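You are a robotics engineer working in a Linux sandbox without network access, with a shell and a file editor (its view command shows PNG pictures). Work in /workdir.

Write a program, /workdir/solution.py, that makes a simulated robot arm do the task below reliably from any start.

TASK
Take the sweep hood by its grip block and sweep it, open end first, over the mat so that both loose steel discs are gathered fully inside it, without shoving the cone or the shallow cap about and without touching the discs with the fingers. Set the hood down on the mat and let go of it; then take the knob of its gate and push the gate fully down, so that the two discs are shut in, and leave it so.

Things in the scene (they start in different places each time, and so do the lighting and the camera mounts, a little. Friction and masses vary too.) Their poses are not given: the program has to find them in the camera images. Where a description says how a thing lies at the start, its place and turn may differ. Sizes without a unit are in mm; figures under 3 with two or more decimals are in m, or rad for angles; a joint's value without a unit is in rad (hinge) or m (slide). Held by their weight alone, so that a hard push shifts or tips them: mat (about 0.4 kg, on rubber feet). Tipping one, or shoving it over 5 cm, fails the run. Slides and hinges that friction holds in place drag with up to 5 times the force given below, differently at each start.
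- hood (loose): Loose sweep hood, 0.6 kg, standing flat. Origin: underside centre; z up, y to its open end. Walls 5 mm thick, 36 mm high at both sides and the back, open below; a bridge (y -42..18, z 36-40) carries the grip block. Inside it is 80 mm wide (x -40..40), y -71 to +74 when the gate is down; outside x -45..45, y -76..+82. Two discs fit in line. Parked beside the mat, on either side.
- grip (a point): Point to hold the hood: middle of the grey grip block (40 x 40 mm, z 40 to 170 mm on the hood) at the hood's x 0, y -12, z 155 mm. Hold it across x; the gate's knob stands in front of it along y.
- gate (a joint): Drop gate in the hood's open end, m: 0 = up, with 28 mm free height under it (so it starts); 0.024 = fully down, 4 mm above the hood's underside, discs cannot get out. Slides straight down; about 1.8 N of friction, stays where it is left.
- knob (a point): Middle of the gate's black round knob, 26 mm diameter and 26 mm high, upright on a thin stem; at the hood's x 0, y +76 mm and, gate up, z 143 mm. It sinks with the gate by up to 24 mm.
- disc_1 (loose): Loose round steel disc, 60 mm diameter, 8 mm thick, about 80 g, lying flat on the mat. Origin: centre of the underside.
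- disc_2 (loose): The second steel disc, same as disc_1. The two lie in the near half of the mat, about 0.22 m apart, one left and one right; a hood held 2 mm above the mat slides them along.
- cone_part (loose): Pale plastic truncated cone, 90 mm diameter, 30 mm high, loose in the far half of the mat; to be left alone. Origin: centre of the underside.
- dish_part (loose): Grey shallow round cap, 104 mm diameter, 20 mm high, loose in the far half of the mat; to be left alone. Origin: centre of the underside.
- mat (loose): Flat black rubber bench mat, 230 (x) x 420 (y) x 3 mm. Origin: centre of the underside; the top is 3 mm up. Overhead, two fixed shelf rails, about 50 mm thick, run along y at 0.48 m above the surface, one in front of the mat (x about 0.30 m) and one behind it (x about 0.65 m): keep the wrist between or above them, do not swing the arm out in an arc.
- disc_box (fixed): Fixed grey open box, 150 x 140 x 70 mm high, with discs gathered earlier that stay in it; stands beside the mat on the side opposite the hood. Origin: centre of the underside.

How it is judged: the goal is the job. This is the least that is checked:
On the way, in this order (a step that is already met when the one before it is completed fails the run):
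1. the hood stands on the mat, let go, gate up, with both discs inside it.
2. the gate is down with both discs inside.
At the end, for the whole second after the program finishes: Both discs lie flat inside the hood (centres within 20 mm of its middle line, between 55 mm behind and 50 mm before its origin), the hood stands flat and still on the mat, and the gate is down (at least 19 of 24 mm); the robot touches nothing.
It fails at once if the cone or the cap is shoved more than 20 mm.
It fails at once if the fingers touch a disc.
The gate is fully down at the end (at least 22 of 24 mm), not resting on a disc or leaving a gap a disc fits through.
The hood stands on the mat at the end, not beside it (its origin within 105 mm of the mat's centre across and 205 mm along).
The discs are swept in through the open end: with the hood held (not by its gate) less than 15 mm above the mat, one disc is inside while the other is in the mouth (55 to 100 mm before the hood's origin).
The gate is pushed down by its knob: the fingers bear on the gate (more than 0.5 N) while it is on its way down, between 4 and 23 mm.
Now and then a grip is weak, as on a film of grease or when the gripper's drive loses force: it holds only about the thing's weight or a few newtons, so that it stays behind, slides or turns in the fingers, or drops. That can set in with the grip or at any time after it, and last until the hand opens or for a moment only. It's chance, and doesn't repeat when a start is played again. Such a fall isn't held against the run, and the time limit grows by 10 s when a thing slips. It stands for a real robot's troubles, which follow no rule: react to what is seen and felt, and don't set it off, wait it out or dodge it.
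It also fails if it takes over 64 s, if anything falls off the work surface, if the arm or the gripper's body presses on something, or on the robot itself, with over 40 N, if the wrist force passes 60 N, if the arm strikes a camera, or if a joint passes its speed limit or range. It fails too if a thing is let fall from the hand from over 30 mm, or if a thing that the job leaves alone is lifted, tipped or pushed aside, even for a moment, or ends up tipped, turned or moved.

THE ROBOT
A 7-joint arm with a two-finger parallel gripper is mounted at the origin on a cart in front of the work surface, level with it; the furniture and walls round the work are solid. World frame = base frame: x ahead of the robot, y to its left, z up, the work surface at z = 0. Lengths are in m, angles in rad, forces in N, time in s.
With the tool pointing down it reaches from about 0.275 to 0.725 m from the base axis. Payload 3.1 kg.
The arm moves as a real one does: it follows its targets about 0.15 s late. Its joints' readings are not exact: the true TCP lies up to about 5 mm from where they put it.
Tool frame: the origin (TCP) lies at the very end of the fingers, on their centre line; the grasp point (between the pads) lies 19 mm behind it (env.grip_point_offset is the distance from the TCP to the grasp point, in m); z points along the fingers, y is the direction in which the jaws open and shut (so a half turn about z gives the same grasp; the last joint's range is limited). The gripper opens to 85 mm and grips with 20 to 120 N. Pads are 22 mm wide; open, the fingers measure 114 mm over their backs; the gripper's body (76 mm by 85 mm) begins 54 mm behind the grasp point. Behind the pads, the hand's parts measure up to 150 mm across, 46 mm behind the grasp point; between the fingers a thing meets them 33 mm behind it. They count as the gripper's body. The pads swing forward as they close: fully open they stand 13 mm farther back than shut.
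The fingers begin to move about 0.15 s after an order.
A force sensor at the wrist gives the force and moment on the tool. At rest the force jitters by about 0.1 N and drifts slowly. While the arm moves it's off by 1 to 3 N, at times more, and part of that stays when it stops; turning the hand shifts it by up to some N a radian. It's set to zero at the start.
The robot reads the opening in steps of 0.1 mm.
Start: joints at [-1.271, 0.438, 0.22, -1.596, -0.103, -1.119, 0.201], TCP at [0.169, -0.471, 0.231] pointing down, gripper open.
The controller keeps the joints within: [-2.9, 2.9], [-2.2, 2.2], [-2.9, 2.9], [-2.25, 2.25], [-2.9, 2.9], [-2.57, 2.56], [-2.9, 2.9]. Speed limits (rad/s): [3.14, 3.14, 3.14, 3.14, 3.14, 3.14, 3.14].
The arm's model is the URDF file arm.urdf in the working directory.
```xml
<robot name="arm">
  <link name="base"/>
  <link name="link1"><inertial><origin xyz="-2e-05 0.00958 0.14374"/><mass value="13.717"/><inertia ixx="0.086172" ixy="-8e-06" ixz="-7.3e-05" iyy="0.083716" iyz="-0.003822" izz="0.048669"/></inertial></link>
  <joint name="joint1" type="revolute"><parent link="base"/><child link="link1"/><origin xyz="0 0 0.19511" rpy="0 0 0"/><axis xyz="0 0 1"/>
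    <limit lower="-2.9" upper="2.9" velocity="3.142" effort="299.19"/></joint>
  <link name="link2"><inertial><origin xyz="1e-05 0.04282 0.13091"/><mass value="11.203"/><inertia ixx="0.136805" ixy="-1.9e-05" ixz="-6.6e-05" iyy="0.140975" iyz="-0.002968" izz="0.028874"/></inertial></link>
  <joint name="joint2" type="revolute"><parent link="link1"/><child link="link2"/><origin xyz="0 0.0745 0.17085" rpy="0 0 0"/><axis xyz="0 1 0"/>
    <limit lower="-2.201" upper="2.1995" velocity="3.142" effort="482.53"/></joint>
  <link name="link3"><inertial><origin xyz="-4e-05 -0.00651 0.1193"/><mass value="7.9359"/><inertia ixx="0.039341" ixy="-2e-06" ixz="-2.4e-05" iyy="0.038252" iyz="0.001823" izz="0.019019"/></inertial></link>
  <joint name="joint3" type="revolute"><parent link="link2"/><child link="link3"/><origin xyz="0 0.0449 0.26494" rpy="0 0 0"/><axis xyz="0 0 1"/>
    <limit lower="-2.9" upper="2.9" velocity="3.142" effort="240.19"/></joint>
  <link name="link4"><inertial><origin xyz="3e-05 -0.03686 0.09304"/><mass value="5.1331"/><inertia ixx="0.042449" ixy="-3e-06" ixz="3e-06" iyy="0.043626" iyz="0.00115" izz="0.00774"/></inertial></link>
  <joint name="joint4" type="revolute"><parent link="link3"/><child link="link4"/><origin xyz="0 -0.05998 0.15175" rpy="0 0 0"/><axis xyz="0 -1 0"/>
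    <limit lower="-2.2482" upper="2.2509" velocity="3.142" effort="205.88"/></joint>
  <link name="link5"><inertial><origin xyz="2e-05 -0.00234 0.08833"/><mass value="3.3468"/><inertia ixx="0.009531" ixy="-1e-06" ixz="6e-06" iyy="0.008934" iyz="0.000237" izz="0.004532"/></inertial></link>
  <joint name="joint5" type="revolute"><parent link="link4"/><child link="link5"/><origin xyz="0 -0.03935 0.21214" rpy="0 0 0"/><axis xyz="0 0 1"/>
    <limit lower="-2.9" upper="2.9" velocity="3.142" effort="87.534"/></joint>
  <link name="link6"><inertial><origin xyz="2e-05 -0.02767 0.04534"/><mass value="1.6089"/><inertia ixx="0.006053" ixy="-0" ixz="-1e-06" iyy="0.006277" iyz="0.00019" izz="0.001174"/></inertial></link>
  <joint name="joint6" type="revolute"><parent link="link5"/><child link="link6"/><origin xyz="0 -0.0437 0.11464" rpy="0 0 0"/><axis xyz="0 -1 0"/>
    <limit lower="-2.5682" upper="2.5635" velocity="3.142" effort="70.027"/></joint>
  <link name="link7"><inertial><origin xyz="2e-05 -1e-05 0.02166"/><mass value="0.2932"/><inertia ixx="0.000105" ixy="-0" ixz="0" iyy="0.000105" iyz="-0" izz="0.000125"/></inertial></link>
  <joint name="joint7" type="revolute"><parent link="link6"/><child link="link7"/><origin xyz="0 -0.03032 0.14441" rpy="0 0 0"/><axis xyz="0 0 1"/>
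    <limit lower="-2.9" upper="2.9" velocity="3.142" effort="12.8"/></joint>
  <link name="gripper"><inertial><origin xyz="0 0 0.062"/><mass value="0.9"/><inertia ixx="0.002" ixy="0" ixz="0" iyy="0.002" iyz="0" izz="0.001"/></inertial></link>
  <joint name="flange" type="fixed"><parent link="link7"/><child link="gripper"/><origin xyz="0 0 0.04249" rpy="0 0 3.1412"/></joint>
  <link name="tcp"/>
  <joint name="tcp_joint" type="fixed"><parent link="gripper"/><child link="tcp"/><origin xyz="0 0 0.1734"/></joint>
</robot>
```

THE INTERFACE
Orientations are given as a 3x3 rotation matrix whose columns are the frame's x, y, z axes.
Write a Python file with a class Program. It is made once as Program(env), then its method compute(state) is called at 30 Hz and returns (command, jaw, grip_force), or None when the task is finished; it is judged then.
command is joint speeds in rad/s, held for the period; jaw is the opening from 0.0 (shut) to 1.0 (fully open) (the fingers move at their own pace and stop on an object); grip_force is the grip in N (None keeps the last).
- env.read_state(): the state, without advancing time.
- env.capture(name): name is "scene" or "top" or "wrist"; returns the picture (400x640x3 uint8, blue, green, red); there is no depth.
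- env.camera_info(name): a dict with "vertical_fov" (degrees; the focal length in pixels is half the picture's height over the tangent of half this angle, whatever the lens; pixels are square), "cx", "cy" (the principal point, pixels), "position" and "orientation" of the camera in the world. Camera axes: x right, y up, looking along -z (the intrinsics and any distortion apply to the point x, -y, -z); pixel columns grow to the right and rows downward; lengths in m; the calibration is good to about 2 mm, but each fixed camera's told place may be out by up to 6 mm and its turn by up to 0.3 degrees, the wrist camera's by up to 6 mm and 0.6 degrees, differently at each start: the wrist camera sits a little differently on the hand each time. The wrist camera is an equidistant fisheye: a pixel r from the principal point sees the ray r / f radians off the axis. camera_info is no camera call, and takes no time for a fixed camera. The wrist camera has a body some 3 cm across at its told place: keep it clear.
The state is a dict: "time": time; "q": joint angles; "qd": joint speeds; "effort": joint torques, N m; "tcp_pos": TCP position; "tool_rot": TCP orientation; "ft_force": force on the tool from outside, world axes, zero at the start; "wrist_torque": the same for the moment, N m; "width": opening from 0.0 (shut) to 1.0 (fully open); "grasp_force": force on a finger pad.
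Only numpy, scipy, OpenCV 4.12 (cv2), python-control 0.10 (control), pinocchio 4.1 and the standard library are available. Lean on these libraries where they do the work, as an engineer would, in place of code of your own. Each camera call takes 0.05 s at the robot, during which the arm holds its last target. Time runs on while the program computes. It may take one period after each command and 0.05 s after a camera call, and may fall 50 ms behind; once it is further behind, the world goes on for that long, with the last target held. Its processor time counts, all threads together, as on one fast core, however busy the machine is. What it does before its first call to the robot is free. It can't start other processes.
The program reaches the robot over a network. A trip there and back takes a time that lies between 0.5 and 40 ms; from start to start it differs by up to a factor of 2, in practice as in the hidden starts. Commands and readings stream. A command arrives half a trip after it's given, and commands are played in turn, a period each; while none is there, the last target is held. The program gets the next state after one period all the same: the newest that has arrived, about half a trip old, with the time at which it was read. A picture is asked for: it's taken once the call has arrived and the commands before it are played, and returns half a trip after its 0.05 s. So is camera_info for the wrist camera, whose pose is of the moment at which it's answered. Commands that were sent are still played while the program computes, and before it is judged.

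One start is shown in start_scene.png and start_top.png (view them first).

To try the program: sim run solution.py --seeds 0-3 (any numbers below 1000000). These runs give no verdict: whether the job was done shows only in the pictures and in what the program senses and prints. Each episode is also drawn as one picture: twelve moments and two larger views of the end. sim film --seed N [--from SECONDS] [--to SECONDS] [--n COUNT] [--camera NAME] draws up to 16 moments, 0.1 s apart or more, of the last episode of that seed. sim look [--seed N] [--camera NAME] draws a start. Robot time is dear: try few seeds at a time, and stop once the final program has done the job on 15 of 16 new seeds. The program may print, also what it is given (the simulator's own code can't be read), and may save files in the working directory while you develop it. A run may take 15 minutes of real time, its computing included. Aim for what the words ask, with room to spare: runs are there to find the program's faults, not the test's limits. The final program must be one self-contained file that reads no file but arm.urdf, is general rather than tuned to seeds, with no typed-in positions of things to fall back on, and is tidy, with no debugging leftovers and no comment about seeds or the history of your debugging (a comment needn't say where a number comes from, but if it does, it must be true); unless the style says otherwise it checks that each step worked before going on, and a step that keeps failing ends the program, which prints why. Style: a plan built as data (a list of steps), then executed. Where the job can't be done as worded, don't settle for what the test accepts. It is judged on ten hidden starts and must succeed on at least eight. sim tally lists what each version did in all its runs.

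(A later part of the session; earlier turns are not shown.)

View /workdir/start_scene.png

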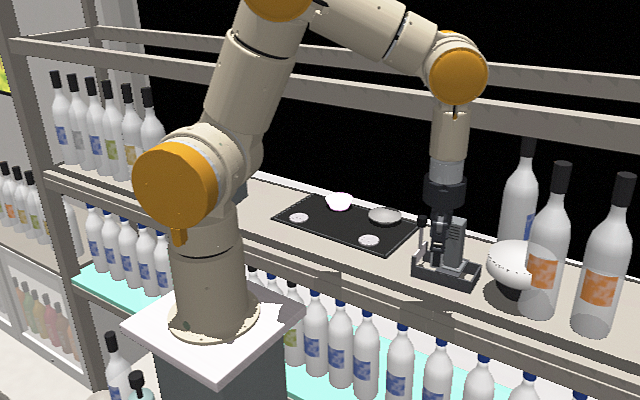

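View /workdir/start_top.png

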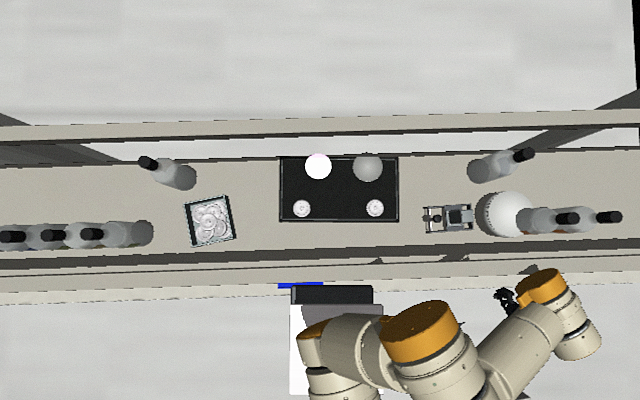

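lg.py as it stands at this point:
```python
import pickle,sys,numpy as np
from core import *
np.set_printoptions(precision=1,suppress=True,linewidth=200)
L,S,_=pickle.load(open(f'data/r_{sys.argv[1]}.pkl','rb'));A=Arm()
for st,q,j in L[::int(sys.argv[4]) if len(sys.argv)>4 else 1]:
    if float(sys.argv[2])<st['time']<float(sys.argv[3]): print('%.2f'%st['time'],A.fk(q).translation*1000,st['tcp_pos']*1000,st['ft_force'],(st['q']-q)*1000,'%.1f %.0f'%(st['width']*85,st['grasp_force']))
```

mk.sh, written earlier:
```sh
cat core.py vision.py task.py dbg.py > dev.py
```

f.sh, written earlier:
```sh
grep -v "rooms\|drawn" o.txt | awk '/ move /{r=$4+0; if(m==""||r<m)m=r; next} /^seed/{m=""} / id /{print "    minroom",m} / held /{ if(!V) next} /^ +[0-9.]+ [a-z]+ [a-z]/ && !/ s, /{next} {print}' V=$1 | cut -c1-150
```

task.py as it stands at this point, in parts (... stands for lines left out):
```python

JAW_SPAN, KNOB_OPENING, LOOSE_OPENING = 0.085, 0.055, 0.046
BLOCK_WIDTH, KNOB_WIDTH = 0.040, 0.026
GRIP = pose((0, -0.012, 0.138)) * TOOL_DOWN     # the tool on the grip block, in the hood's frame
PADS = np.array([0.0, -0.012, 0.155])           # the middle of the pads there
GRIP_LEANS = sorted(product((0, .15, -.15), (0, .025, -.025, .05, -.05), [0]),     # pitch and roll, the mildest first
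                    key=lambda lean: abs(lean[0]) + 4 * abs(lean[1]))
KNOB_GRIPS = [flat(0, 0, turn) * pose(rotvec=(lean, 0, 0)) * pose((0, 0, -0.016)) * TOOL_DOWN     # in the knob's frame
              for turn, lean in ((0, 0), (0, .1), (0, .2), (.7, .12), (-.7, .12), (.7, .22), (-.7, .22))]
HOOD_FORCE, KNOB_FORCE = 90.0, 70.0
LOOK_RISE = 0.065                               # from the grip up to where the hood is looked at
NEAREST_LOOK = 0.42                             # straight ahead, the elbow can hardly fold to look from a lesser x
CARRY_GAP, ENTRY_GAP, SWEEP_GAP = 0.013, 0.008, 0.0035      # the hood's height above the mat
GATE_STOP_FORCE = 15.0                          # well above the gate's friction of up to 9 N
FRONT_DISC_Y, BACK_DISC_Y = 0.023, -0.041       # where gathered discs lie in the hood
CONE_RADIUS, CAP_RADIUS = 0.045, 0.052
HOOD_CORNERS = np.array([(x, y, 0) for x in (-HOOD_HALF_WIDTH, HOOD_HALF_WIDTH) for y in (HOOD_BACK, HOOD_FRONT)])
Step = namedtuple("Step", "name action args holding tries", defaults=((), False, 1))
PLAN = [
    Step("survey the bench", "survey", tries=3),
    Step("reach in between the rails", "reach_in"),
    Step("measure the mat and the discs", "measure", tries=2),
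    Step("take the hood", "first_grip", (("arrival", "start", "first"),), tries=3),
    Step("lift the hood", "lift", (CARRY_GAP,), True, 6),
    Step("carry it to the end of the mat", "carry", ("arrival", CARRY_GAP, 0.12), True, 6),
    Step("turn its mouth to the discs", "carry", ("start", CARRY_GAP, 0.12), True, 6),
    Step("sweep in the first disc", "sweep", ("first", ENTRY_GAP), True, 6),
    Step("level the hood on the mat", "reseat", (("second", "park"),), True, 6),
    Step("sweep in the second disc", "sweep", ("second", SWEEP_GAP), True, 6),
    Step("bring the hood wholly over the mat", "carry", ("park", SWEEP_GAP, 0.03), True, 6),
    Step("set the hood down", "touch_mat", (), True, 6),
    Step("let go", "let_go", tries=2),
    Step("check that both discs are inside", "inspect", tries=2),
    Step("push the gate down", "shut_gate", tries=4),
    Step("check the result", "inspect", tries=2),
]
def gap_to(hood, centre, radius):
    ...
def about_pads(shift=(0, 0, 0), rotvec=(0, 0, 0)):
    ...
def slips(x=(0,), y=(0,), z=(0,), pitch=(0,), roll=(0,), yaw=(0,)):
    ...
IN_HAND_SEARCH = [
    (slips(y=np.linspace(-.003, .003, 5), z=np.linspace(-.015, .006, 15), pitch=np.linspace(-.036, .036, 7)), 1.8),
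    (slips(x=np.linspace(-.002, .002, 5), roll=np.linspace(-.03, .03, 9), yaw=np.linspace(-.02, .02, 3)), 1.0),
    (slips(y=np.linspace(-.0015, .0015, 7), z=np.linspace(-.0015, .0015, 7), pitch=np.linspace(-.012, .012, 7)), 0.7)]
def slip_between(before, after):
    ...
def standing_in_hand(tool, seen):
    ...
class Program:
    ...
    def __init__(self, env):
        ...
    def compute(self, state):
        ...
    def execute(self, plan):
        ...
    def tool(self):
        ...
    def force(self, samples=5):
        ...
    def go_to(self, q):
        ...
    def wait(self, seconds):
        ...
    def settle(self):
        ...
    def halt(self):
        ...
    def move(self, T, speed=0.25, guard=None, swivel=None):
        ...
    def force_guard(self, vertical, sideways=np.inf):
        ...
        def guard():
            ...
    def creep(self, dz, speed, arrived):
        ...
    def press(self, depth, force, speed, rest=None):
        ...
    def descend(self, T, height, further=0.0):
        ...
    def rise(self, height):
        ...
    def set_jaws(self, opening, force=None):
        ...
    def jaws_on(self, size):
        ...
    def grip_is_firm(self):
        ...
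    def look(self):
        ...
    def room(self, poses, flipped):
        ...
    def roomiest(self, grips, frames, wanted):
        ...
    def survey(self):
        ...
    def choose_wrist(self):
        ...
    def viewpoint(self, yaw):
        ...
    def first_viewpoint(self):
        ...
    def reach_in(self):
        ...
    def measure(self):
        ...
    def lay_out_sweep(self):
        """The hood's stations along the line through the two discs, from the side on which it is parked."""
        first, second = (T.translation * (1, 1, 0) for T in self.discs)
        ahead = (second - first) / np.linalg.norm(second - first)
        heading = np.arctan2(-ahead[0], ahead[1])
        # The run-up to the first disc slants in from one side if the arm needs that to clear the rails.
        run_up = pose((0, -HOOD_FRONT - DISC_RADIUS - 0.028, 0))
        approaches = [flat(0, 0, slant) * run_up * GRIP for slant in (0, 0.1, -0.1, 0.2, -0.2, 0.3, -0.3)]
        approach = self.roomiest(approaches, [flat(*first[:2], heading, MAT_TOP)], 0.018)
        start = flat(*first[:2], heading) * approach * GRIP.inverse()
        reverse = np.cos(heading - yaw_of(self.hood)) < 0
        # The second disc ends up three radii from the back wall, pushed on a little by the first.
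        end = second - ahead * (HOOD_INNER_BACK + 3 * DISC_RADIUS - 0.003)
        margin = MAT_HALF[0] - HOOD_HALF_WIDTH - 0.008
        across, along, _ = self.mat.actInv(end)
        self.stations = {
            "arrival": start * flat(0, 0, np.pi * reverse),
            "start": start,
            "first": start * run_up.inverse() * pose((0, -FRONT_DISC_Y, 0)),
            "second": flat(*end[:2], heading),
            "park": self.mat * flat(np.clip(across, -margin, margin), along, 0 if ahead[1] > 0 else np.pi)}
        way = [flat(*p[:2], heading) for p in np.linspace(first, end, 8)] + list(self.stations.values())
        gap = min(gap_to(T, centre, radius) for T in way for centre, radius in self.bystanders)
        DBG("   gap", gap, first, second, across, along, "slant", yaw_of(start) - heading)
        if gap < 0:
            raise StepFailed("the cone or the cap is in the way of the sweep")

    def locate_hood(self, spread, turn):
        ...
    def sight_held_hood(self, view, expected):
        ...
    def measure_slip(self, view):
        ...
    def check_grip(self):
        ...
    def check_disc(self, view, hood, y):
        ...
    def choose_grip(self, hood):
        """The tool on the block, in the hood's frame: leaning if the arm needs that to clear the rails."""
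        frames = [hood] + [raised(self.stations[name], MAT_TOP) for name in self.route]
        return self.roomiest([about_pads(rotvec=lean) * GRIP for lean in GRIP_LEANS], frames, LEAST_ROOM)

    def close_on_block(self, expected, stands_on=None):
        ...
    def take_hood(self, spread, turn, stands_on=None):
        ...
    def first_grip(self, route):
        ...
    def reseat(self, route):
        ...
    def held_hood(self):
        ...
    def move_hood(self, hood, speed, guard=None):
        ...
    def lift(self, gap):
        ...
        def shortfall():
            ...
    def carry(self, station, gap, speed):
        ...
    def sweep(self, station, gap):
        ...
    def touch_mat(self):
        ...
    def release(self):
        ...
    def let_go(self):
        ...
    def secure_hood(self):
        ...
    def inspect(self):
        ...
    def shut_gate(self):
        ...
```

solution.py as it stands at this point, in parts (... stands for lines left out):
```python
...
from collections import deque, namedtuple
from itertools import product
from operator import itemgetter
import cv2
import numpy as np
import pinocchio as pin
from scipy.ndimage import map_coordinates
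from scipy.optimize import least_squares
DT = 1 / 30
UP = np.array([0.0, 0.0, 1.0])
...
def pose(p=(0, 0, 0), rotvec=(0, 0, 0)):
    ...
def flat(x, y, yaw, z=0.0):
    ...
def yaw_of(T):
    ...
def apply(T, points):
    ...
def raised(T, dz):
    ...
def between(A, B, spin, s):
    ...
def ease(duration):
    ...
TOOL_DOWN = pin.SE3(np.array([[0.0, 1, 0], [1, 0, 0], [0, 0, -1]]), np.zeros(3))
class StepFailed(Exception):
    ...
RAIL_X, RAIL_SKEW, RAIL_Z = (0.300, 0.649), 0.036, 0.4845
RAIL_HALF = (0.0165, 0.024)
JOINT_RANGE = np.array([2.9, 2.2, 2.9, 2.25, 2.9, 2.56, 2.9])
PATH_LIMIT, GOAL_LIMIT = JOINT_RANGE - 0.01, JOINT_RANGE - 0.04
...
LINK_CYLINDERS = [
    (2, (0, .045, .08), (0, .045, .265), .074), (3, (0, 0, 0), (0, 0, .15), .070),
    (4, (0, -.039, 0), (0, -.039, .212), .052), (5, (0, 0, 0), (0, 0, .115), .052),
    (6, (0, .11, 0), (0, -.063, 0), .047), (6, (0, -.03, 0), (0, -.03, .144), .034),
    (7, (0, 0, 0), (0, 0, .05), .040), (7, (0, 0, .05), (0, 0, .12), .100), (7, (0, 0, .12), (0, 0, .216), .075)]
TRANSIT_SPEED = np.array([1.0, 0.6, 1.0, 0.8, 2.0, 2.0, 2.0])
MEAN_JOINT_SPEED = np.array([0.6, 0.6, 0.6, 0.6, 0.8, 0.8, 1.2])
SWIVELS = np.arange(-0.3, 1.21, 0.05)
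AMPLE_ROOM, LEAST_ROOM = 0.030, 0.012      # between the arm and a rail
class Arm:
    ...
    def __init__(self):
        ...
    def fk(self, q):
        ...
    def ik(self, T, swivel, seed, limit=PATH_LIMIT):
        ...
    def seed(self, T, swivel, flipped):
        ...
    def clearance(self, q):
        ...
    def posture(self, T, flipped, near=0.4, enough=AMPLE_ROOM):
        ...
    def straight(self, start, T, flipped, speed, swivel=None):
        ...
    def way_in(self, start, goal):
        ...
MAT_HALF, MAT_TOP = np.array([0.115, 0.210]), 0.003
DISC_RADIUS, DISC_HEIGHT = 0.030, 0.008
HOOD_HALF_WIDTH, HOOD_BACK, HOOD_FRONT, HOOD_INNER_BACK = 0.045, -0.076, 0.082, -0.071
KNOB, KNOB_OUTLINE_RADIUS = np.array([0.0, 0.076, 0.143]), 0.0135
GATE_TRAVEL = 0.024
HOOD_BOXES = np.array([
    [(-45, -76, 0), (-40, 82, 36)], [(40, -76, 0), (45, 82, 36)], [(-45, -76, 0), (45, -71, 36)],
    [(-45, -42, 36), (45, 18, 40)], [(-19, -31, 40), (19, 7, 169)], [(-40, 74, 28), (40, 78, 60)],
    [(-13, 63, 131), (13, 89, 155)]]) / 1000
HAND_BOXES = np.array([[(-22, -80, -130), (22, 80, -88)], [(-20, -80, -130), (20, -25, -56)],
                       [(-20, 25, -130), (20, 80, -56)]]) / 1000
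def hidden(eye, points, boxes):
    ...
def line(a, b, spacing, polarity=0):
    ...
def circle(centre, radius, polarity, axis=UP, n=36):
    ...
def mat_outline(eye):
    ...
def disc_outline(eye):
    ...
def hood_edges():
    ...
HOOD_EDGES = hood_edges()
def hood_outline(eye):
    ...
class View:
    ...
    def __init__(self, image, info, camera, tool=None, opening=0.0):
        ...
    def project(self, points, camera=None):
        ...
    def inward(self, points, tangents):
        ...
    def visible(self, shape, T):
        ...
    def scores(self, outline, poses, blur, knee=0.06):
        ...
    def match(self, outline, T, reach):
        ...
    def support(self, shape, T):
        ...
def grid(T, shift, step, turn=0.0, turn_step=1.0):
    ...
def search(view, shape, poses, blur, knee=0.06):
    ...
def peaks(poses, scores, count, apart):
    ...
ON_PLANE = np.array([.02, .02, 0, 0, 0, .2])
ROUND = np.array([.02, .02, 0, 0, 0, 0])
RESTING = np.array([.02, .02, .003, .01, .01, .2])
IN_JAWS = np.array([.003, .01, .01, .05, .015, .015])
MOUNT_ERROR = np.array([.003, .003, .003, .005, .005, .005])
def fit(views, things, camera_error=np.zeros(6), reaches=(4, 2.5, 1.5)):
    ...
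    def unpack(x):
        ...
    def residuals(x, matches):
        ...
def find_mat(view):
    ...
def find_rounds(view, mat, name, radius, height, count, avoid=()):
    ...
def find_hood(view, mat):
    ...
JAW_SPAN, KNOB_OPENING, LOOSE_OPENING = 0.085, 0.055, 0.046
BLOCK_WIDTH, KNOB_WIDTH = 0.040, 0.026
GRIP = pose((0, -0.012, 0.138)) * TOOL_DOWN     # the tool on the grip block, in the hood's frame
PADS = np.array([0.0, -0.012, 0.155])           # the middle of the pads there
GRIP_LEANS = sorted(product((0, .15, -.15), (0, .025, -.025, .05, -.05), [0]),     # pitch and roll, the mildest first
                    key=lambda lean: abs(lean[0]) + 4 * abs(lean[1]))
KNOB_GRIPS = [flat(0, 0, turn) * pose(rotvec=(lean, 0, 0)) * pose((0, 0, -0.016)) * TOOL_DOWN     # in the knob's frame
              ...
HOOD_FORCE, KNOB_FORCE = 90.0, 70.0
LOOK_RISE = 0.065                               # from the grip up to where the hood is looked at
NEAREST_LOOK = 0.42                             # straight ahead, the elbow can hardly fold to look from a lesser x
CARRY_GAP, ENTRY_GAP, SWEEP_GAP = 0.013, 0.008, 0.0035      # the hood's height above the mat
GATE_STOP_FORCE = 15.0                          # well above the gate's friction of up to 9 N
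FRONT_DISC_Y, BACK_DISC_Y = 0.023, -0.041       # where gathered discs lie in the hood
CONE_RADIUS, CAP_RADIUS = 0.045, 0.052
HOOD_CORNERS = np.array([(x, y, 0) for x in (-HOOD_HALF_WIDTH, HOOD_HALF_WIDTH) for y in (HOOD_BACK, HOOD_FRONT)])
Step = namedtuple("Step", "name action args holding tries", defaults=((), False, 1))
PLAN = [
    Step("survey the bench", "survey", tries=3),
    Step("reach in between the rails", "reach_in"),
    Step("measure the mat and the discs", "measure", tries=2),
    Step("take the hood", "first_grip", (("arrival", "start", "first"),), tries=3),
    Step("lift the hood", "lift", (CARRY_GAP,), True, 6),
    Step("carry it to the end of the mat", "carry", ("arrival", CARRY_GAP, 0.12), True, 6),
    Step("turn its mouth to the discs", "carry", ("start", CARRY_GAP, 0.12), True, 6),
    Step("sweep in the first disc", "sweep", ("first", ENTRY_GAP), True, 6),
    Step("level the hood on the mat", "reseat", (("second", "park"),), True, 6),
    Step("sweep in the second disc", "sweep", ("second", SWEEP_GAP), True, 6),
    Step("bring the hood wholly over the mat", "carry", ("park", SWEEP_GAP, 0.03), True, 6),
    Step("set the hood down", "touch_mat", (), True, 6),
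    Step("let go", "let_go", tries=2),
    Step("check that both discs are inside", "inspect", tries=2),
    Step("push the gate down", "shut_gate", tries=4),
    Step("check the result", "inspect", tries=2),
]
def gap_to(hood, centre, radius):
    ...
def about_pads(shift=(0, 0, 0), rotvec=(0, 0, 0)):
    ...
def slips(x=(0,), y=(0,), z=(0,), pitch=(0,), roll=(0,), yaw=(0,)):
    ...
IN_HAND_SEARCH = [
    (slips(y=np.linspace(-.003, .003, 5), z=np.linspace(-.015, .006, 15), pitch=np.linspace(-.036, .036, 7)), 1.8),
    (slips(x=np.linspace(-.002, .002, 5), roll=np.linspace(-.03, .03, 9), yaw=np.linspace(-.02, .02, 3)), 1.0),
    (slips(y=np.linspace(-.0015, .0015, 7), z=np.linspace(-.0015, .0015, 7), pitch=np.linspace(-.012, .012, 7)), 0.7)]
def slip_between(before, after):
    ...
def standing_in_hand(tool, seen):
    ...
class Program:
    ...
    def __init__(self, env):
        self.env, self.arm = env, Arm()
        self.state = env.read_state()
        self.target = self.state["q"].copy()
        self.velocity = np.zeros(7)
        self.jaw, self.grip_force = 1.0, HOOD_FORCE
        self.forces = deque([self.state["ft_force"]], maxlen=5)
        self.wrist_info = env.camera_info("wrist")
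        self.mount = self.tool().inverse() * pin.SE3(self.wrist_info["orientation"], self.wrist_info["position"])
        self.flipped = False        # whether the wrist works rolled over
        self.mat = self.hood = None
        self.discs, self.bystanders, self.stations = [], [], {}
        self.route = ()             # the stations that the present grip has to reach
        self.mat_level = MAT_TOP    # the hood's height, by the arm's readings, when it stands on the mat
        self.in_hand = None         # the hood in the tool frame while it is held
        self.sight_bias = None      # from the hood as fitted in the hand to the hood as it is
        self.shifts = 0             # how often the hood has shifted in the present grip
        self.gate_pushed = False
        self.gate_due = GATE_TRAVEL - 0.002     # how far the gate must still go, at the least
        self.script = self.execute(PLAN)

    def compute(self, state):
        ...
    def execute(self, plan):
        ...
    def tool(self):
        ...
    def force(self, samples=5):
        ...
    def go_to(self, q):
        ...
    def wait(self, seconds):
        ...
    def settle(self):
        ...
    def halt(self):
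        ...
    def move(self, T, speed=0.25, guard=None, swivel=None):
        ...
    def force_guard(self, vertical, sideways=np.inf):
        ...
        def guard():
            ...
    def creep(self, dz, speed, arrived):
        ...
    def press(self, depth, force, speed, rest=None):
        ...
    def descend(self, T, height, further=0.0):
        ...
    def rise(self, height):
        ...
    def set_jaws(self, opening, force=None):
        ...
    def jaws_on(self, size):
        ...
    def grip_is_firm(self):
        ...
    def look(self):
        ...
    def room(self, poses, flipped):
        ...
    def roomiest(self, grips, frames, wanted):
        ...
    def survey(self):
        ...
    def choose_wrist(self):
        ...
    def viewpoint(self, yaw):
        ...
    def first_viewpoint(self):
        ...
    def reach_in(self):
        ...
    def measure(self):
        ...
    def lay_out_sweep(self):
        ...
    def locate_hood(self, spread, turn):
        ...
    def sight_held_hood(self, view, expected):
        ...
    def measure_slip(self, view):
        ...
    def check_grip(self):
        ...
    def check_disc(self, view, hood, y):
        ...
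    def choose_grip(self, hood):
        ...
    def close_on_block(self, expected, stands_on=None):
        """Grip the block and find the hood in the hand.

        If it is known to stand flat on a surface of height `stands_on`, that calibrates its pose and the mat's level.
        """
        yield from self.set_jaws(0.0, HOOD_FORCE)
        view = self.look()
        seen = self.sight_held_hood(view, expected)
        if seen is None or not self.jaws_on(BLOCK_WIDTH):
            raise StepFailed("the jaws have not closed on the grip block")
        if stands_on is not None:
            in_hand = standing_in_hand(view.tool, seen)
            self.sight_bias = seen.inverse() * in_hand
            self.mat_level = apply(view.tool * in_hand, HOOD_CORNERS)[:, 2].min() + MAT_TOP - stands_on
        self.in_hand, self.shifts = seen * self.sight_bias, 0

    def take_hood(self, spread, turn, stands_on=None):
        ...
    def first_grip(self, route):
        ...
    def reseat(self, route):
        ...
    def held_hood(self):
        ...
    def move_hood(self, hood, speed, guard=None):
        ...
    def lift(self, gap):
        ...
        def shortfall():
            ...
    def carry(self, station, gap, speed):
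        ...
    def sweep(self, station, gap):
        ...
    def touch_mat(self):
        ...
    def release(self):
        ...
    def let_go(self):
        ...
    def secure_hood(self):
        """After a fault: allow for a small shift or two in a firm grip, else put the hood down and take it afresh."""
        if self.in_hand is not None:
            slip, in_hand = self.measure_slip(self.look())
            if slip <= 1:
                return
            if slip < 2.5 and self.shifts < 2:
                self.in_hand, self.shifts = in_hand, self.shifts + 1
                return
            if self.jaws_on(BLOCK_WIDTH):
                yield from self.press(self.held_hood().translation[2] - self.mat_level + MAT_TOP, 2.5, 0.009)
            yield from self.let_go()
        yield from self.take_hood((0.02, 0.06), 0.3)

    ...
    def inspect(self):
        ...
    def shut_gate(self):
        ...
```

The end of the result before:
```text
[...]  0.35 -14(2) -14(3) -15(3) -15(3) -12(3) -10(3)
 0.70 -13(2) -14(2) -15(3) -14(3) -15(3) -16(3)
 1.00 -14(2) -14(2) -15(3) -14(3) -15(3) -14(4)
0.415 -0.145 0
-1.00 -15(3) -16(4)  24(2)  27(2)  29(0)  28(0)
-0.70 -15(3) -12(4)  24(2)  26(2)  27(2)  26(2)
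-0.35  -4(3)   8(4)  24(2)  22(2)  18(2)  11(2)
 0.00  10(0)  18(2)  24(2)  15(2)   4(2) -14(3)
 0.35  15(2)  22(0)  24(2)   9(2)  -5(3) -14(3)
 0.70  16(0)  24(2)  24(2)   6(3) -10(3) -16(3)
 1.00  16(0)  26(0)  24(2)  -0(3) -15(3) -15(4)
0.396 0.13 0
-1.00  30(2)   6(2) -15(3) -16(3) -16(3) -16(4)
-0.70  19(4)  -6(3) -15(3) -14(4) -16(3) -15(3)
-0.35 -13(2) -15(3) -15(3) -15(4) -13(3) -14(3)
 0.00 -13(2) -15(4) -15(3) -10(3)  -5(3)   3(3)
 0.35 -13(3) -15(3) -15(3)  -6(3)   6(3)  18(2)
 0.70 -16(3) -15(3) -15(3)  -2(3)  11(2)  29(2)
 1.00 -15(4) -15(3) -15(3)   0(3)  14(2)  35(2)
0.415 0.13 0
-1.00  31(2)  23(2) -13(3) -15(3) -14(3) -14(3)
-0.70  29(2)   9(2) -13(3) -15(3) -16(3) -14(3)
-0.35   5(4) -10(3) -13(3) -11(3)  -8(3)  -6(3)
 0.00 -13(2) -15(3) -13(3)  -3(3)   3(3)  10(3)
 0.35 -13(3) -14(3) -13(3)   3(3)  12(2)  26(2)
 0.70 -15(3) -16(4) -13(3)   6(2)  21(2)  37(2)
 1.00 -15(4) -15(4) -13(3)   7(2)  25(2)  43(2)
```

```bash
cd /workdir && python3 - <<'E'
s=open('task.py').read()
def rep(a,b):
    global s
    assert s.count(a)==1,(s.count(a),a)
    s=s.replace(a,b)
rep('''KNOB_GRIPS = [flat(0, 0, turn) * pose(rotvec=(lean, 0, 0)) * pose((0, 0, -0.016)) * TOOL_DOWN     # in the knob's frame
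              for turn, lean in ((0, 0), (0, .1), (0, .2), (.7, .12), (-.7, .12), (.7, .22), (-.7, .22))]
''','''# The tool on the knob, in the knob's frame. A steep lean takes it higher up, for the hand to clear the grip block.
KNOB_GRIPS = [flat(0, 0, turn) * pose(rotvec=(lean, 0, 0)) * pose((0, 0, -depth)) * TOOL_DOWN
              for turn, lean, depth in ((0, 0, .016), (0, .1, .016), (0, .2, .016), (.7, .22, .012), (-.7, .22, .012),
                                        (.7, .33, .005), (-.7, .33, .005))]
''')
rep("HOOD_HALF_WIDTH - 0.008","HOOD_HALF_WIDTH - 0.016")
rep('''        return self.roomiest([about_pads(rotvec=lean) * GRIP for lean in GRIP_LEANS], frames, LEAST_ROOM)
''','''        # Turning the hood round would swing a pitched wrist towards a rail.
        turning = any(np.cos(yaw_of(frame) - yaw_of(hood)) < 0 for frame in frames)
        grips = [about_pads(rotvec=lean) * GRIP for lean in GRIP_LEANS if not (turning and lean[0])]
        return self.roomiest(grips, frames, LEAST_ROOM)
''')
open('task.py','w').write(s)
E
python3 mc.py 1 0 > a.txt & python3 mc.py 2 1 > b.txt; wait; cat a.txt b.txt; sh mk.sh; sim run dev.py --seeds 207,323,339 > o.txt; sh f.sh
```

```text
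grip 3 False [ 0.564 -0.409] -0.35 [ 0.51  -0.243] [0.494 0.114]
[0.003 0.013 0.017 0.021]
first the way leads into a rail -1000 False [0.544 0.341] 0.16 [0.417 0.21 ] [ 0.421 -0.141]
t 3 False [0.542 0.337] -0.02 [0.438 0.228] [ 0.424 -0.12 ]
t 3 False [0.515 0.393] 0.14 [0.433 0.234] [ 0.416 -0.091]
t 3 False [0.542 0.326] 0.32 [0.451 0.263] [ 0.427 -0.109]
t 2 False [0.441 0.39 ] 0.02 [0.453 0.226] [ 0.413 -0.101]
arr 2 False [0.472 0.448] 0.31 [0.423 0.203] [ 0.423 -0.138]
look 6 False [ 0.558 -0.408] 0.37 [ 0.402 -0.253] [0.415 0.107]
grip 6 False [0.463 0.404] 0.01 [0.451 0.213] [ 0.41 -0.11]
arr the way leads into a rail -1000 False [0.531 0.354] -0.36 [0.354 0.255] [ 0.433 -0.111]
first 1 False [0.554 0.318] -0.04 [0.418 0.237] [ 0.442 -0.086]
first 1 False [0.557 0.389] 0.31 [0.432 0.262] [ 0.412 -0.056]
t 4 False [0.523 0.326] 0.19 [0.445 0.218] [ 0.398 -0.126]
arr the way leads into a rail -1000 False [0.481 0.402] 0.03 [0.424 0.19 ] [ 0.414 -0.128]
t 3 False [0.52  0.332] 0.06 [0.438 0.24 ] [ 0.435 -0.086]
[-1.     0.003  0.012  0.016]
seed 207: ran (54.78 s, 2.59 s of it while the program computed)
  peaks (forces smoothed over 0.04 s; joint_speed as a share of its limit): {'wrist_N': 22.1, 'joint_speed': 0.7}
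  printed:
       hood [0.3989 0.3968 0.    ] -0.12 mat [ 0.4658 -0.0334  0.    ] -0.014299997718142478 -0.0065778558677597534 True
       support [1.   0.75 0.86 0.9 ] [ 0.0023 -0.0056  0.0012] [-0.0012 -0.0047 -0.0004]
       gap 0.0332885889027082 [0.4128 0.0713 0.    ] [ 0.3929 -0.1562  0.    ] -0.05596208603035184 -0.11497503291461773 slant 0.0
       hood [ 0.0079 -0.0009  0.0012] [-0.0081 -0.0002 -0.035 ] 0.9510703363914373
       peak [ 0.6 -0.6 -1.9]
       bias [0.4491 1.1697 0.0949] [ 0.0075 -0.0055  0.0038] level 0.003 0.003325581104809125 [ 0. -0.  0.]
    12.1 s, lift the hood: the hood has slipped
       press True [ 0.0102 -2.5677 13.1673] [0.404  0.3864 0.1474] [0.4039 0.3863 0.1474]
       hood [ 0.0001 -0.0014  0.0005] [-0.0073  0.0015 -0.0032] 0.9578313253012049
       peak [ 0.6  0.7 -1.6]
       peak [-1.4  2.  -0.8]
       peak [ 2.2 -3.8 -1. ]
       peak [-1.  -1.1 -0.9]
       disc [-0.8763 24.1905  0.    ] 1.0 23
       press True [0.0435 1.2009 8.7012] [0.4167 0.1064 0.1427] [0.4166 0.1059 0.1431]
       level change 0.0016008803656478235
       bias [-0.4513 -0.5219 -0.0391] [-0.0034  0.0048 -0.0011] level 0.004926461470456944 0.004901915596422084 [0. 0. 0.]
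       peak [1.3 1.2 0.6]
       disc [-1.1324 18.3995 -0.    ] 1.0 19
       peak [-0.9  0.8  0.5]
       press True [-0.1012 -1.2722 17.3869] [ 0.3982 -0.1313  0.1428] [ 0.398  -0.1311  0.143 ]
       level change 0.0001324831865288723
       hood [ 0.0002 -0.001  -0.001 ] [-0.0027 -0.006   0.0035] 0.9545454545454546
       disc [ 1.401  22.3059  0.    ] 1.0 21
       disc [  4.1332 -35.9524   0.    ] 1.0 17
       peak [ 0.7 -0.7  1.3]
       knob 23.16896955503513 [0.0394 0.7459 4.4555]
       press True [ 1.0869  1.37   22.1728] [ 0.3878 -0.2174  0.1193] [ 0.3878 -0.2172  0.1195]
       travel 0.024192311820659562
       hood [ 0.0012 -0.0007 -0.0012] [-0.0038 -0.0058 -0.0018] 0.879154078549849
       disc [ 1.511  22.4429  0.    ] 1.0 21
       disc [  3.7408 -35.5984   0.    ] 1.0 15
    Done: both discs are shut in the hood.
    minroom 13
    id b0775c
seed 323: ran (44.29 s, 2.03 s of it while the program computed)
  peaks (forces smoothed over 0.04 s; joint_speed as a share of its limit): {'wrist_N': 22.41, 'joint_speed': 0.7}
  printed:
       hood [0.4277 0.3921 0.    ] 0.32 mat [0.4807 0.0298 0.    ] -0.005448622847807824 0.015661159992770745 True
       support [1.   0.75 0.91 0.9 ] [-0.0024 -0.004   0.0048] [-0.0036  0.003   0.0002]
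       gap 0.04016177081996136 [0.405  0.1351 0.    ] [ 0.4246 -0.0836  0.    ] -0.04894626317725033 -0.09990274187999001 slant 0.0
       hood [0.0031 0.0003 0.0007] [-0.0076  0.0021 -0.0106] 0.9357798165137615
       peak [ 0.9 -0.7 -1.2]
       bias [0.9664 0.9445 0.079 ] [ 0.0061 -0.0036  0.0026] level 0.003 0.003606955415191929 [ 0.  0. -0.]
       peak [-1.5  1.3 -1.1]
       peak [ 2.3  1.7 -1.3]
       peak [ 1.   1.4 -1.1]
       disc [-0.9331 24.4039  0.    ] 1.0 23
       press True [-0.3391  2.3921  9.2048] [0.4024 0.1695 0.1427] [0.4024 0.169  0.143 ]
       level change 0.0016013764458223472
       bias [0.0542 0.439  0.0328] [ 0.0028 -0.0044 -0.0008] level 0.00520833186101427 0.004510323585467324 [ 0. -0. -0.]
       peak [ 1.1  1.2 -1.1]
       disc [-1.9425 17.4757 -0.    ] 0.9473684210526315 19
       peak [-0.3  0.4  0.5]
       press True [-0.5151 -2.229  18.8473] [ 0.4231 -0.0571  0.1424] [ 0.4228 -0.0571  0.1426]
       level change -0.00012172602750959265
       hood [ 0.0004 -0.0009 -0.0005] [-0.0019 -0.0081  0.0017] 0.9272727272727272
       disc [-2.1433 17.9436  0.    ] 1.0 19
       disc [  3.4584 -39.5861   0.    ] 1.0 17
       peak [-0.8  0.6 -1.4]
       knob 23.731323185011707 [ 0.869  -0.2183  2.4514]
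       press True [ 1.6484 -1.8589 22.6836] [ 0.4238 -0.1462  0.1117] [ 0.4238 -0.1461  0.1118]
       travel 0.0242312438283597
       hood [ 0.0011 -0.0008 -0.0011] [-0.0036 -0.0069 -0.0037] 0.9303030303030303
       disc [-2.4555 18.2748  0.    ] 0.9473684210526315 19
       disc [  3.47   -39.2625   0.    ] 1.0 17
    Done: both discs are shut in the hood.
    minroom 18
    id 3982fc
seed 339: ran (42.83 s, 2.2 s of it while the program computed)
  peaks (forces smoothed over 0.04 s; joint_speed as a share of its limit): {'wrist_N': 24.64, 'joint_speed': 0.68}
  printed:
       hood [ 0.3775 -0.3979  0.    ] 0.010000000000000002 mat [ 0.489  -0.0302  0.    ] -0.01020000728646029 -0.013721379838449274 False
       support [0.83 1.   0.88 0.94] [ 0.0011 -0.0027  0.0002] [0.0074 0.0024 0.0007]
       gap 0.03296433347491817 [ 0.4079 -0.1506  0.    ] [0.4489 0.0731 0.    ] -0.05125044543979661 0.09535671752732511 slant 0.19999999999999998
       hood [-0.0002  0.0034  0.0011] [-0.0002  0.0037  0.0295] 0.9668674698795181
       peak [ 0.7  0.9 -1.2]
       bias [ 0.5702 -0.1388  0.057 ] [-0.0009 -0.015   0.0039] level 0.003 0.004612592701794952 [-0.0001  0.0037 -0.    ]
       peak [-0.6 -1.7  1.2]
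       peak [-1.   0.8  0.6]
       disc [ 0.8385 27.2568 -0.    ] 1.0 23
       press True [-1.4756 -0.0458 12.4074] [ 0.4079 -0.1852  0.1421] [ 0.4078 -0.185   0.1422]
       level change 0.0005446973980144376
       bias [0.6647 0.8181 0.0578] [ 0.0053 -0.0144 -0.0041] level 0.0049917882536141545 0.005081060400276476 [-0. -0.  0.]
       peak [ 1.  -1.3 -0.8]
       disc [ 1.1715 16.9696 -0.    ] 1.0 19
       peak [-0.5  0.2 -0.5]
       press True [-0.093  -1.2948 10.565 ] [0.4464 0.046  0.1422] [0.4464 0.0465 0.1426]
       level change 0.00024580939066513093
       hood [-0.0008 -0.0004 -0.001 ] [-0.0025  0.0055 -0.0007] 0.9151515151515152
       disc [ 1.679  17.9861  0.    ] 1.0 19
       disc [ -5.3049 -40.4148   0.    ] 1.0 17
       peak [ 1.  -2.5  1. ]
       knob 23.95626463700234 [0.6082 0.2833 2.8203]
       press True [-0.3815 -0.2582 25.2867] [0.453  0.1367 0.1085] [0.4529 0.1365 0.1087]
       travel 0.024384126244337445
       hood [-0.001  -0.0012 -0.0018] [-0.0035  0.0044 -0.0009] 0.8851963746223565
       disc [ 2.0872 18.2823  0.    ] 1.0 19
       disc [ -4.7717 -39.3601   0.    ] 1.0 17
    Done: both discs are shut in the hood.
    minroom 8
    id 17e857
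3 run
```

```bash
cd /workdir && grep -A3 "^ *10\.[0-9] lift" o.txt | cut -c1-200; python3 lg.py b0775c 10.0 12.2 2
```

View /workdir/pics/film_61_207.png

```text
    10.8 lift the hood
       held [-0.0336 -0.2573 -8.8172] [ 0.0004  0.0072 -0.0042] 0.90 [-2.5729  1.8056 -6.8868] 37.90263466042154 95.03645181655884 z 14.2 [ 2.0505 -2.4772 -0.0307  0.3877  2.3797  2.2637 -1.2514]
    12.1 s, lift the hood: the hood has slipped
    12.1 lift the hood
--
    10.5 lift the hood
       held [-0.0897  0.1024 -0.342 ] [0.0033 0.0053 0.0008] 0.89 [-0.7983 -1.6343 -5.0778] 38.57745901639344 91.06829524040222 z 14.0 [ 1.2372 -1.9519 -0.138   0.3193  1.8451  2.0175 -0.7939]
    11.8 carry it to the end of the mat
       move 1.1s room 31 q3 0.8
10.02 [403.6 386.6 138. ] [403.9 386.5 138.4] [-2.5  1.5 -0.2] [-0.3 -0.3 -0.4  0.9  0.8  0.6 -0.3] 85.0 0
10.08 [403.6 386.6 138. ] [403.9 386.5 138.2] [-2.6  1.6 -0.5] [-0.2 -0.2 -0.4  0.6  0.4  0.2  0. ] 85.0 0
10.15 [403.6 386.6 138. ] [403.9 386.5 138.1] [-2.4  1.5 -0.3] [-0.2 -0.3 -0.4  0.3  0.1  0.1  0.2] 85.0 0
10.22 [403.6 386.6 138. ] [403.7 386.6 138.1] [-2.5  1.7 -0.5] [-0.1 -0.2 -0.1  0.1  0.  -0.   0.2] 85.0 0
10.28 [403.6 386.6 138. ] [403.6 386.7 138.1] [-2.4  1.8 -0.5] [-0.1 -0.3  0.2  0.   0.  -0.1  0.2] 79.5 0
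10.35 [403.6 386.6 138. ] [403.6 386.7 138.1] [-2.5  1.6 -0.3] [-0.1 -0.2  0.1 -0.1  0.  -0.1  0.2] 70.6 0
10.42 [403.6 386.6 138. ] [403.6 386.7 138.1] [-2.3  1.8 -0.5] [-0.1 -0.2  0.1 -0.1 -0.  -0.1  0.2] 61.2 0
10.48 [403.6 386.6 138. ] [403.6 386.7 138.1] [-2.4  1.6 -0.5] [-0.  -0.2  0.2 -0.2 -0.  -0.1  0.2] 51.4 0
10.55 [403.6 386.6 138. ] [403.6 386.7 138.1] [-2.4  1.5 -0.2] [-0.1 -0.2  0.1 -0.2 -0.  -0.1  0.2] 41.2 0
10.62 [403.6 386.6 138. ] [404.2 386.9 138.4] [-1.2  0.5  3.3] [-0.2 -0.7  0.2  0.6 -0.2 -0.4  0.4] 38.5 93
10.68 [403.6 386.6 138. ] [404.1 387.  138.4] [-0.9  1.2  6. ] [-0.3 -0.6  0.3  0.4 -0.1 -0.7  0.2] 38.6 93
10.93 [403.6 386.6 138. ] [404.1 386.9 138.3] [-0.6  0.7  5.4] [-0.2 -0.5  0.2  0.4 -0.2 -0.6  0.3] 38.6 93
10.99 [403.6 386.6 139.7] [404.1 386.9 138.3] [-0.7  1.   5.3] [-0.   2.3  0.2 -0.7 -3.  -3.   2.1] 38.6 93
11.06 [403.6 386.6 141.3] [404.1 386.9 138.3] [-0.6  0.9  5.2] [ 0.2  5.   0.2 -1.9 -5.8 -5.4  4. ] 38.6 93
11.12 [403.6 386.6 143. ] [404.1 386.9 138.3] [-0.6  1.1  4.2] [ 0.4  7.9  0.2 -3.  -8.7 -7.9  5.9] 38.7 81
11.19 [403.6 386.6 144.7] [404.1 386.9 138.3] [-0.5  1.1  4. ] [  0.6  10.7   0.2  -4.2 -11.5 -10.4   7.6] 38.7 78
11.26 [403.6 386.6 146.3] [403.2 386.8 138.3] [-1.4  2.1 -4.1] [  0.8  13.3  -0.1  -6.  -12.2 -12.2   6.7] 38.7 77
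11.32 [403.6 386.6 148. ] [401.3 385.8 139.5] [-3.   1.4 -6.1] [  1.2  13.7  -0.1  -7.8 -10.5  -9.5   6.3] 38.7 75
11.39 [403.6 386.6 149.7] [401.  385.8 141.8] [-2.9  1.7 -5.5] [ 1.4 11.9 -0.1 -8.5 -9.6 -8.8  6.1] 38.7 68
11.46 [403.6 386.6 151.3] [401.3 386.1 144.4] [-3.6  1.4 -4.1] [ 1.6 10.3  0.  -7.7 -8.8 -8.3  5.7] 38.7 62
11.53 [403.6 386.6 153. ] [402.  386.6 147.1] [-2.6  1.3 -4. ] [ 1.8  8.8  0.  -6.2 -8.2 -7.9  5.5] 38.7 57
11.59 [403.6 386.6 154.7] [402.4 386.8 149.3] [-3.   1.6 -6.1] [ 2.   8.1 -0.  -5.3 -8.2 -7.8  5.4] 37.9 95
11.66 [403.6 386.6 156.3] [402.5 386.9 151.1] [-2.8  1.2 -6.7] [ 2.1  7.9 -0.1 -5.1 -8.1 -7.5  5.3] 37.9 95
11.72 [403.6 386.6 158. ] [402.4 387.1 153. ] [-3.   1.7 -6.8] [ 2.4  7.6 -0.  -4.9 -7.6 -7.3  5.2] 37.9 95
11.79 [403.6 386.6 154.4] [402.4 387.2 154.8] [-2.5  1.2 -6.7] [ 2.  -1.1 -0.  -0.4  1.1  1.  -0.7] 37.9 95
11.86 [403.6 386.6 154.4] [402.8 387.5 156.1] [-2.1  1.5 -5.7] [ 2.  -3.2  0.1  0.9  2.3  2.1 -1.2] 37.9 95
11.93 [403.6 386.6 154.4] [402.4 387.4 155.6] [-3.3  2.3 -7.2] [ 2.  -2.4  0.   0.4  2.5  2.1 -1.3] 37.9 95
11.99 [403.6 386.6 154.4] [402.8 387.2 155.8] [-2.8  1.4 -6.8] [ 1.7 -2.7 -0.2  0.6  2.3  2.2 -1.2] 37.9 95
```

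```text
The path /workdir/pics/film_61_207.png does not exist. Please provide a valid path.
```

```bash
cd /workdir && python3 - <<'E'
s=open('task.py').read()
def rep(a,b):
    global s
    assert s.count(a)==1,(s.count(a),a)
    s=s.replace(a,b)
rep('''        self.shifts = 0             # how often the hood has shifted in the present grip
''','''        self.faults = 0             # how often a step has failed in the present grip
''')
rep("self.in_hand, self.shifts = seen * self.sight_bias, 0","self.in_hand, self.faults = seen * self.sight_bias, 0")
rep('''            if slip <= 1:
                return
            if slip < 2.5 and self.shifts < 2:
                self.in_hand, self.shifts = in_hand, self.shifts + 1
                return
''','''            self.faults += 1
            if slip < 2.5 and self.faults <= 2:
                if slip > 1:
                    self.in_hand = in_hand
                return
''')
rep('''"""After a fault: allow for a small shift or two in a firm grip, else put the hood down and take it afresh."""''','''"""After a fault: go on once or twice if the hood has hardly shifted, else put it down and take it afresh."""''')
open('task.py','w').write(s)
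E
sh mk.sh; awk 'length>120{print FILENAME": "FNR}' solution.py; python3 -m pyflakes solution.py 2>&1 | head; sim run solution.py --seeds 400-403
```

```text
seed 400: ran (41.53 s, 1.71 s of it while the program computed)
  peaks (forces smoothed over 0.04 s; joint_speed as a share of its limit): {'wrist_N': 25.43, 'joint_speed': 0.68}
  printed:
    Done: both discs are shut in the hood.
seed 401: ran (58.88 s, 3.44 s of it while the program computed)
  peaks (forces smoothed over 0.04 s; joint_speed as a share of its limit): {'wrist_N': 23.29, 'joint_speed': 0.68}
  printed:
    21.1 s, sweep in the second disc: the hood has slipped
    22.8 s, sweep in the second disc: unexpected force of [ 0.5 -1.8  4.2] N
    24.5 s, sweep in the second disc: unexpected force of [ 0.7 -3.9  5.8] N
    31.2 s, sweep in the second disc: the hood has slipped
    Done: both discs are shut in the hood.
seed 402: ran (44.99 s, 1.81 s of it while the program computed)
  peaks (forces smoothed over 0.04 s; joint_speed as a share of its limit): {'wrist_N': 24.84, 'joint_speed': 0.7}
  printed:
    Done: both discs are shut in the hood.
seed 403: ran (40.57 s, 1.66 s of it while the program computed)
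  peaks (forces smoothed over 0.04 s; joint_speed as a share of its limit): {'wrist_N': 23.8, 'joint_speed': 0.68}
  printed:
    Done: both discs are shut in the hood.
seed 400 drawn, picture: /workdir/pics/film_67_400.png
seed 401 drawn, picture: /workdir/pics/film_67_401.png
seed 402 drawn, picture: /workdir/pics/film_67_402.png
seed 403 drawn, picture: /workdir/pics/film_67_403.png
4 run
```

View /workdir/pics/film_67_401.png

```bash
cd /workdir && sim run dev.py --seeds 401 > o.txt; sh f.sh 1
```

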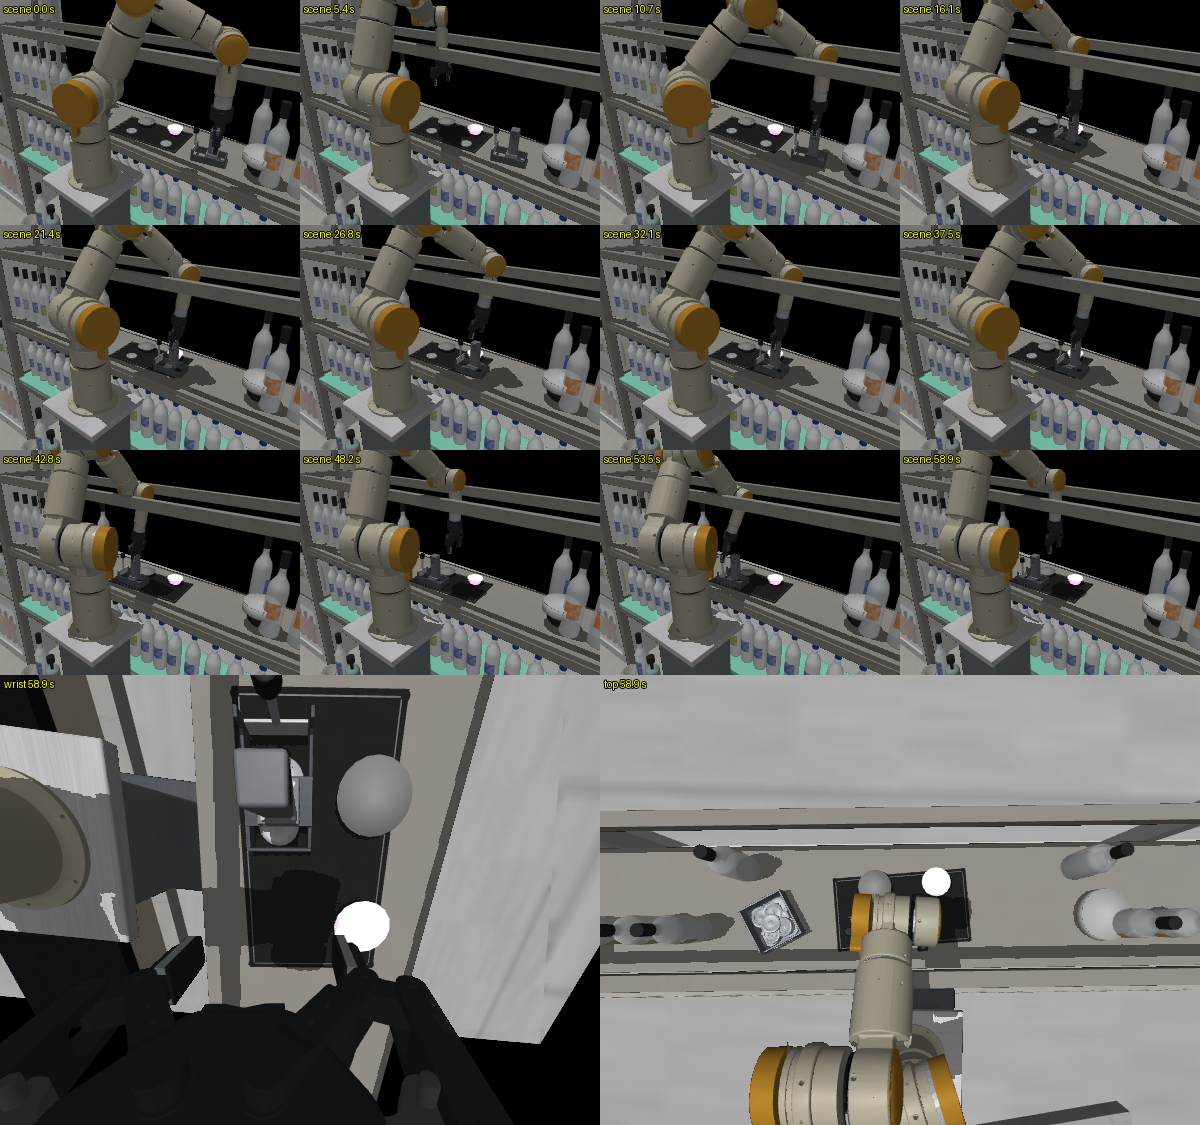

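```text
seed 401: ran (41.28 s, 1.85 s of it while the program computed)
  peaks (forces smoothed over 0.04 s; joint_speed as a share of its limit): {'wrist_N': 21.4, 'joint_speed': 0.68}
  printed:
       hood [ 0.4316 -0.3381  0.    ] 0.23 mat [0.4621 0.039  0.    ] -0.003115368005883287 -0.014385233289231789 False
       support [0.78 1.   0.89 0.87] [ 0.001  -0.0038 -0.0006] [-0.0002  0.0001  0.0002]
       gap 0.03244548637599224 [ 0.4101 -0.1038  0.    ] [0.4004 0.1266 0.    ] -0.051134937629872396 0.08099601129327093 slant 0.0
       hood [-0.0046  0.0052  0.0014] [-0.0008  0.0053  0.0121] 0.9363636363636364
       peak [-1.3  1.  -1.2]
       held [-0.6281  0.224   1.1061] [ 0.0021  0.0073 -0.001 ] 0.88 [ 3.2834 -5.1971  8.0972] 38.57745901639344 94.0931761264801 z -2.5 [ 0.0891 -0.6
       bias [ 0.463  -0.0921 -0.0077] [-0.0006 -0.0062  0.001 ] level 0.003 0.00456863342312355 [-0.  0.  0.]
       held [ 0.4587 -5.3967 -2.5832] [-0.033  -0.0025  0.0056] 0.89 [ 1.948  -5.7213 -6.0581] 38.35251756440281 98.30124378204346 z 14.1 [ 0.3308 -1.
    11.9 s, lift the hood: the hood has slipped
       held [ 0.4596 -5.4172 -2.5973] [-0.0333 -0.0022  0.0065] 0.88 [ 1.948  -5.7213 -6.0581] 38.35251756440281 98.30063939094543 z 14.1 [ 0.3398 -1.
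       peak [-1.6 -2.   0.9]
       held [-0.022  -0.2393 -0.2411] [-0.0007 -0.0006  0.0024] 0.87 [ 1.0163 -6.0323 -6.3073] 38.35251756440281 98.4347677230835 z 12.4 [-0.5808  1.4
       held [-0.0044 -0.2137 -0.2969] [-0.0003 -0.0009  0.0014] 0.87 [ 0.7669 -5.4554 -5.8358] 38.35251756440281 98.43218207359314 z 7.3 [ 0.2757  0.4
       peak [ 1.  -1.2 -0.9]
       held [-0.0406 -0.3196 -0.4716] [-0.0003 -0.0001  0.0047] 0.87 [ 1.1132 -5.5152 -5.8171] 38.35251756440281 98.43575835227966 z 7.8 [-1.1147  0.3
       disc [-1.2937 25.7282 -0.    ] 1.0 23
       press True [-0.2757  1.347  10.1728] [ 0.4116 -0.1379  0.1446] [ 0.4115 -0.1379  0.1448]
       held [-0.2943 -0.356  -0.6727] [0.0013 0.0015 0.006 ] 0.89 [ 0.8382 -3.9587  4.3064] 38.35251756440281 99.78769540786743 z 0.8 [-0.0695 -0.1035
       level change 0.0010346731833593813
       held [-1.0821  0.206  -2.8242] [0.0008 0.0078 0.0085] 0.87 [ 1.7684 -4.6409  5.4472] 38.464988290398125 90.42646765708923 z 0.6 [ 0.2979 -0.221
       bias [ 0.5778 -0.1664 -0.013 ] [-0.0011 -0.0068 -0.0058] level 0.005603306606482922 0.0033527647011039885 [0. 0. 0.]
       held [ 0.1443 -0.2539 -0.0226] [-0.0022 -0.0008  0.0001] 0.85 [ 0.8874 -5.2389 -6.3989] 38.464988290398125 90.8575451374054 z 4.1 [ 0.0794 -0.7
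       peak [ 1.2 -1.4 -0.7]
       held [-0.1483 -0.6221  1.5158] [-0.0102  0.0064 -0.0014] 0.90 [ 1.2481 -6.5189 -6.5324] 38.464988290398125 90.93467116355896 z 3.4 [-0.3969  0.
       disc [ 1.2875 18.2551  0.    ] 1.0 19
       peak [-0.6  0.3  0.1]
       held [-0.194  -0.6127  1.3894] [-0.0097  0.0086 -0.0021] 0.86 [ 1.4709 -6.4235 -6.3013] 38.464988290398125 90.97027659416199 z 3.3 [ 2.7032  0.
       press True [-2.7573 -0.8299  8.4233] [0.4029 0.1021 0.1449] [0.4028 0.1025 0.1452]
       held [-0.1908  0.3434  1.0961] [-0.0018  0.0016 -0.0023] 0.90 [-1.2766 -7.1188  1.9367] 38.464988290398125 91.8374490737915 z 0.1 [ 0.0144  0.1
       level change 0.0002558951559008347
       hood [-0.0005  0.0005  0.0019] [-0.005   0.0043  0.0028] 0.8825301204819277
       disc [ 1.222  19.2023  0.    ] 1.0 21
       disc [ -5.1669 -39.4863   0.    ] 1.0 17
       peak [2.1 1.6 1.1]
       knob 23.281440281030445 [0.8771 0.8514 2.3431]
       press True [ 0.8363  3.6218 21.2043] [0.3925 0.1886 0.1179] [0.3925 0.1885 0.118 ]
       travel 0.024215161245085937
       hood [-0.0006 -0.0008  0.0012] [-0.004   0.0044 -0.0014] 0.8818181818181818
       disc [ 1.239  19.4398  0.    ] 1.0 21
       disc [ -5.2454 -39.3748   0.    ] 1.0 17
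    Done: both discs are shut in the hood.
    minroom 19
    id e0df2f
1 run
```

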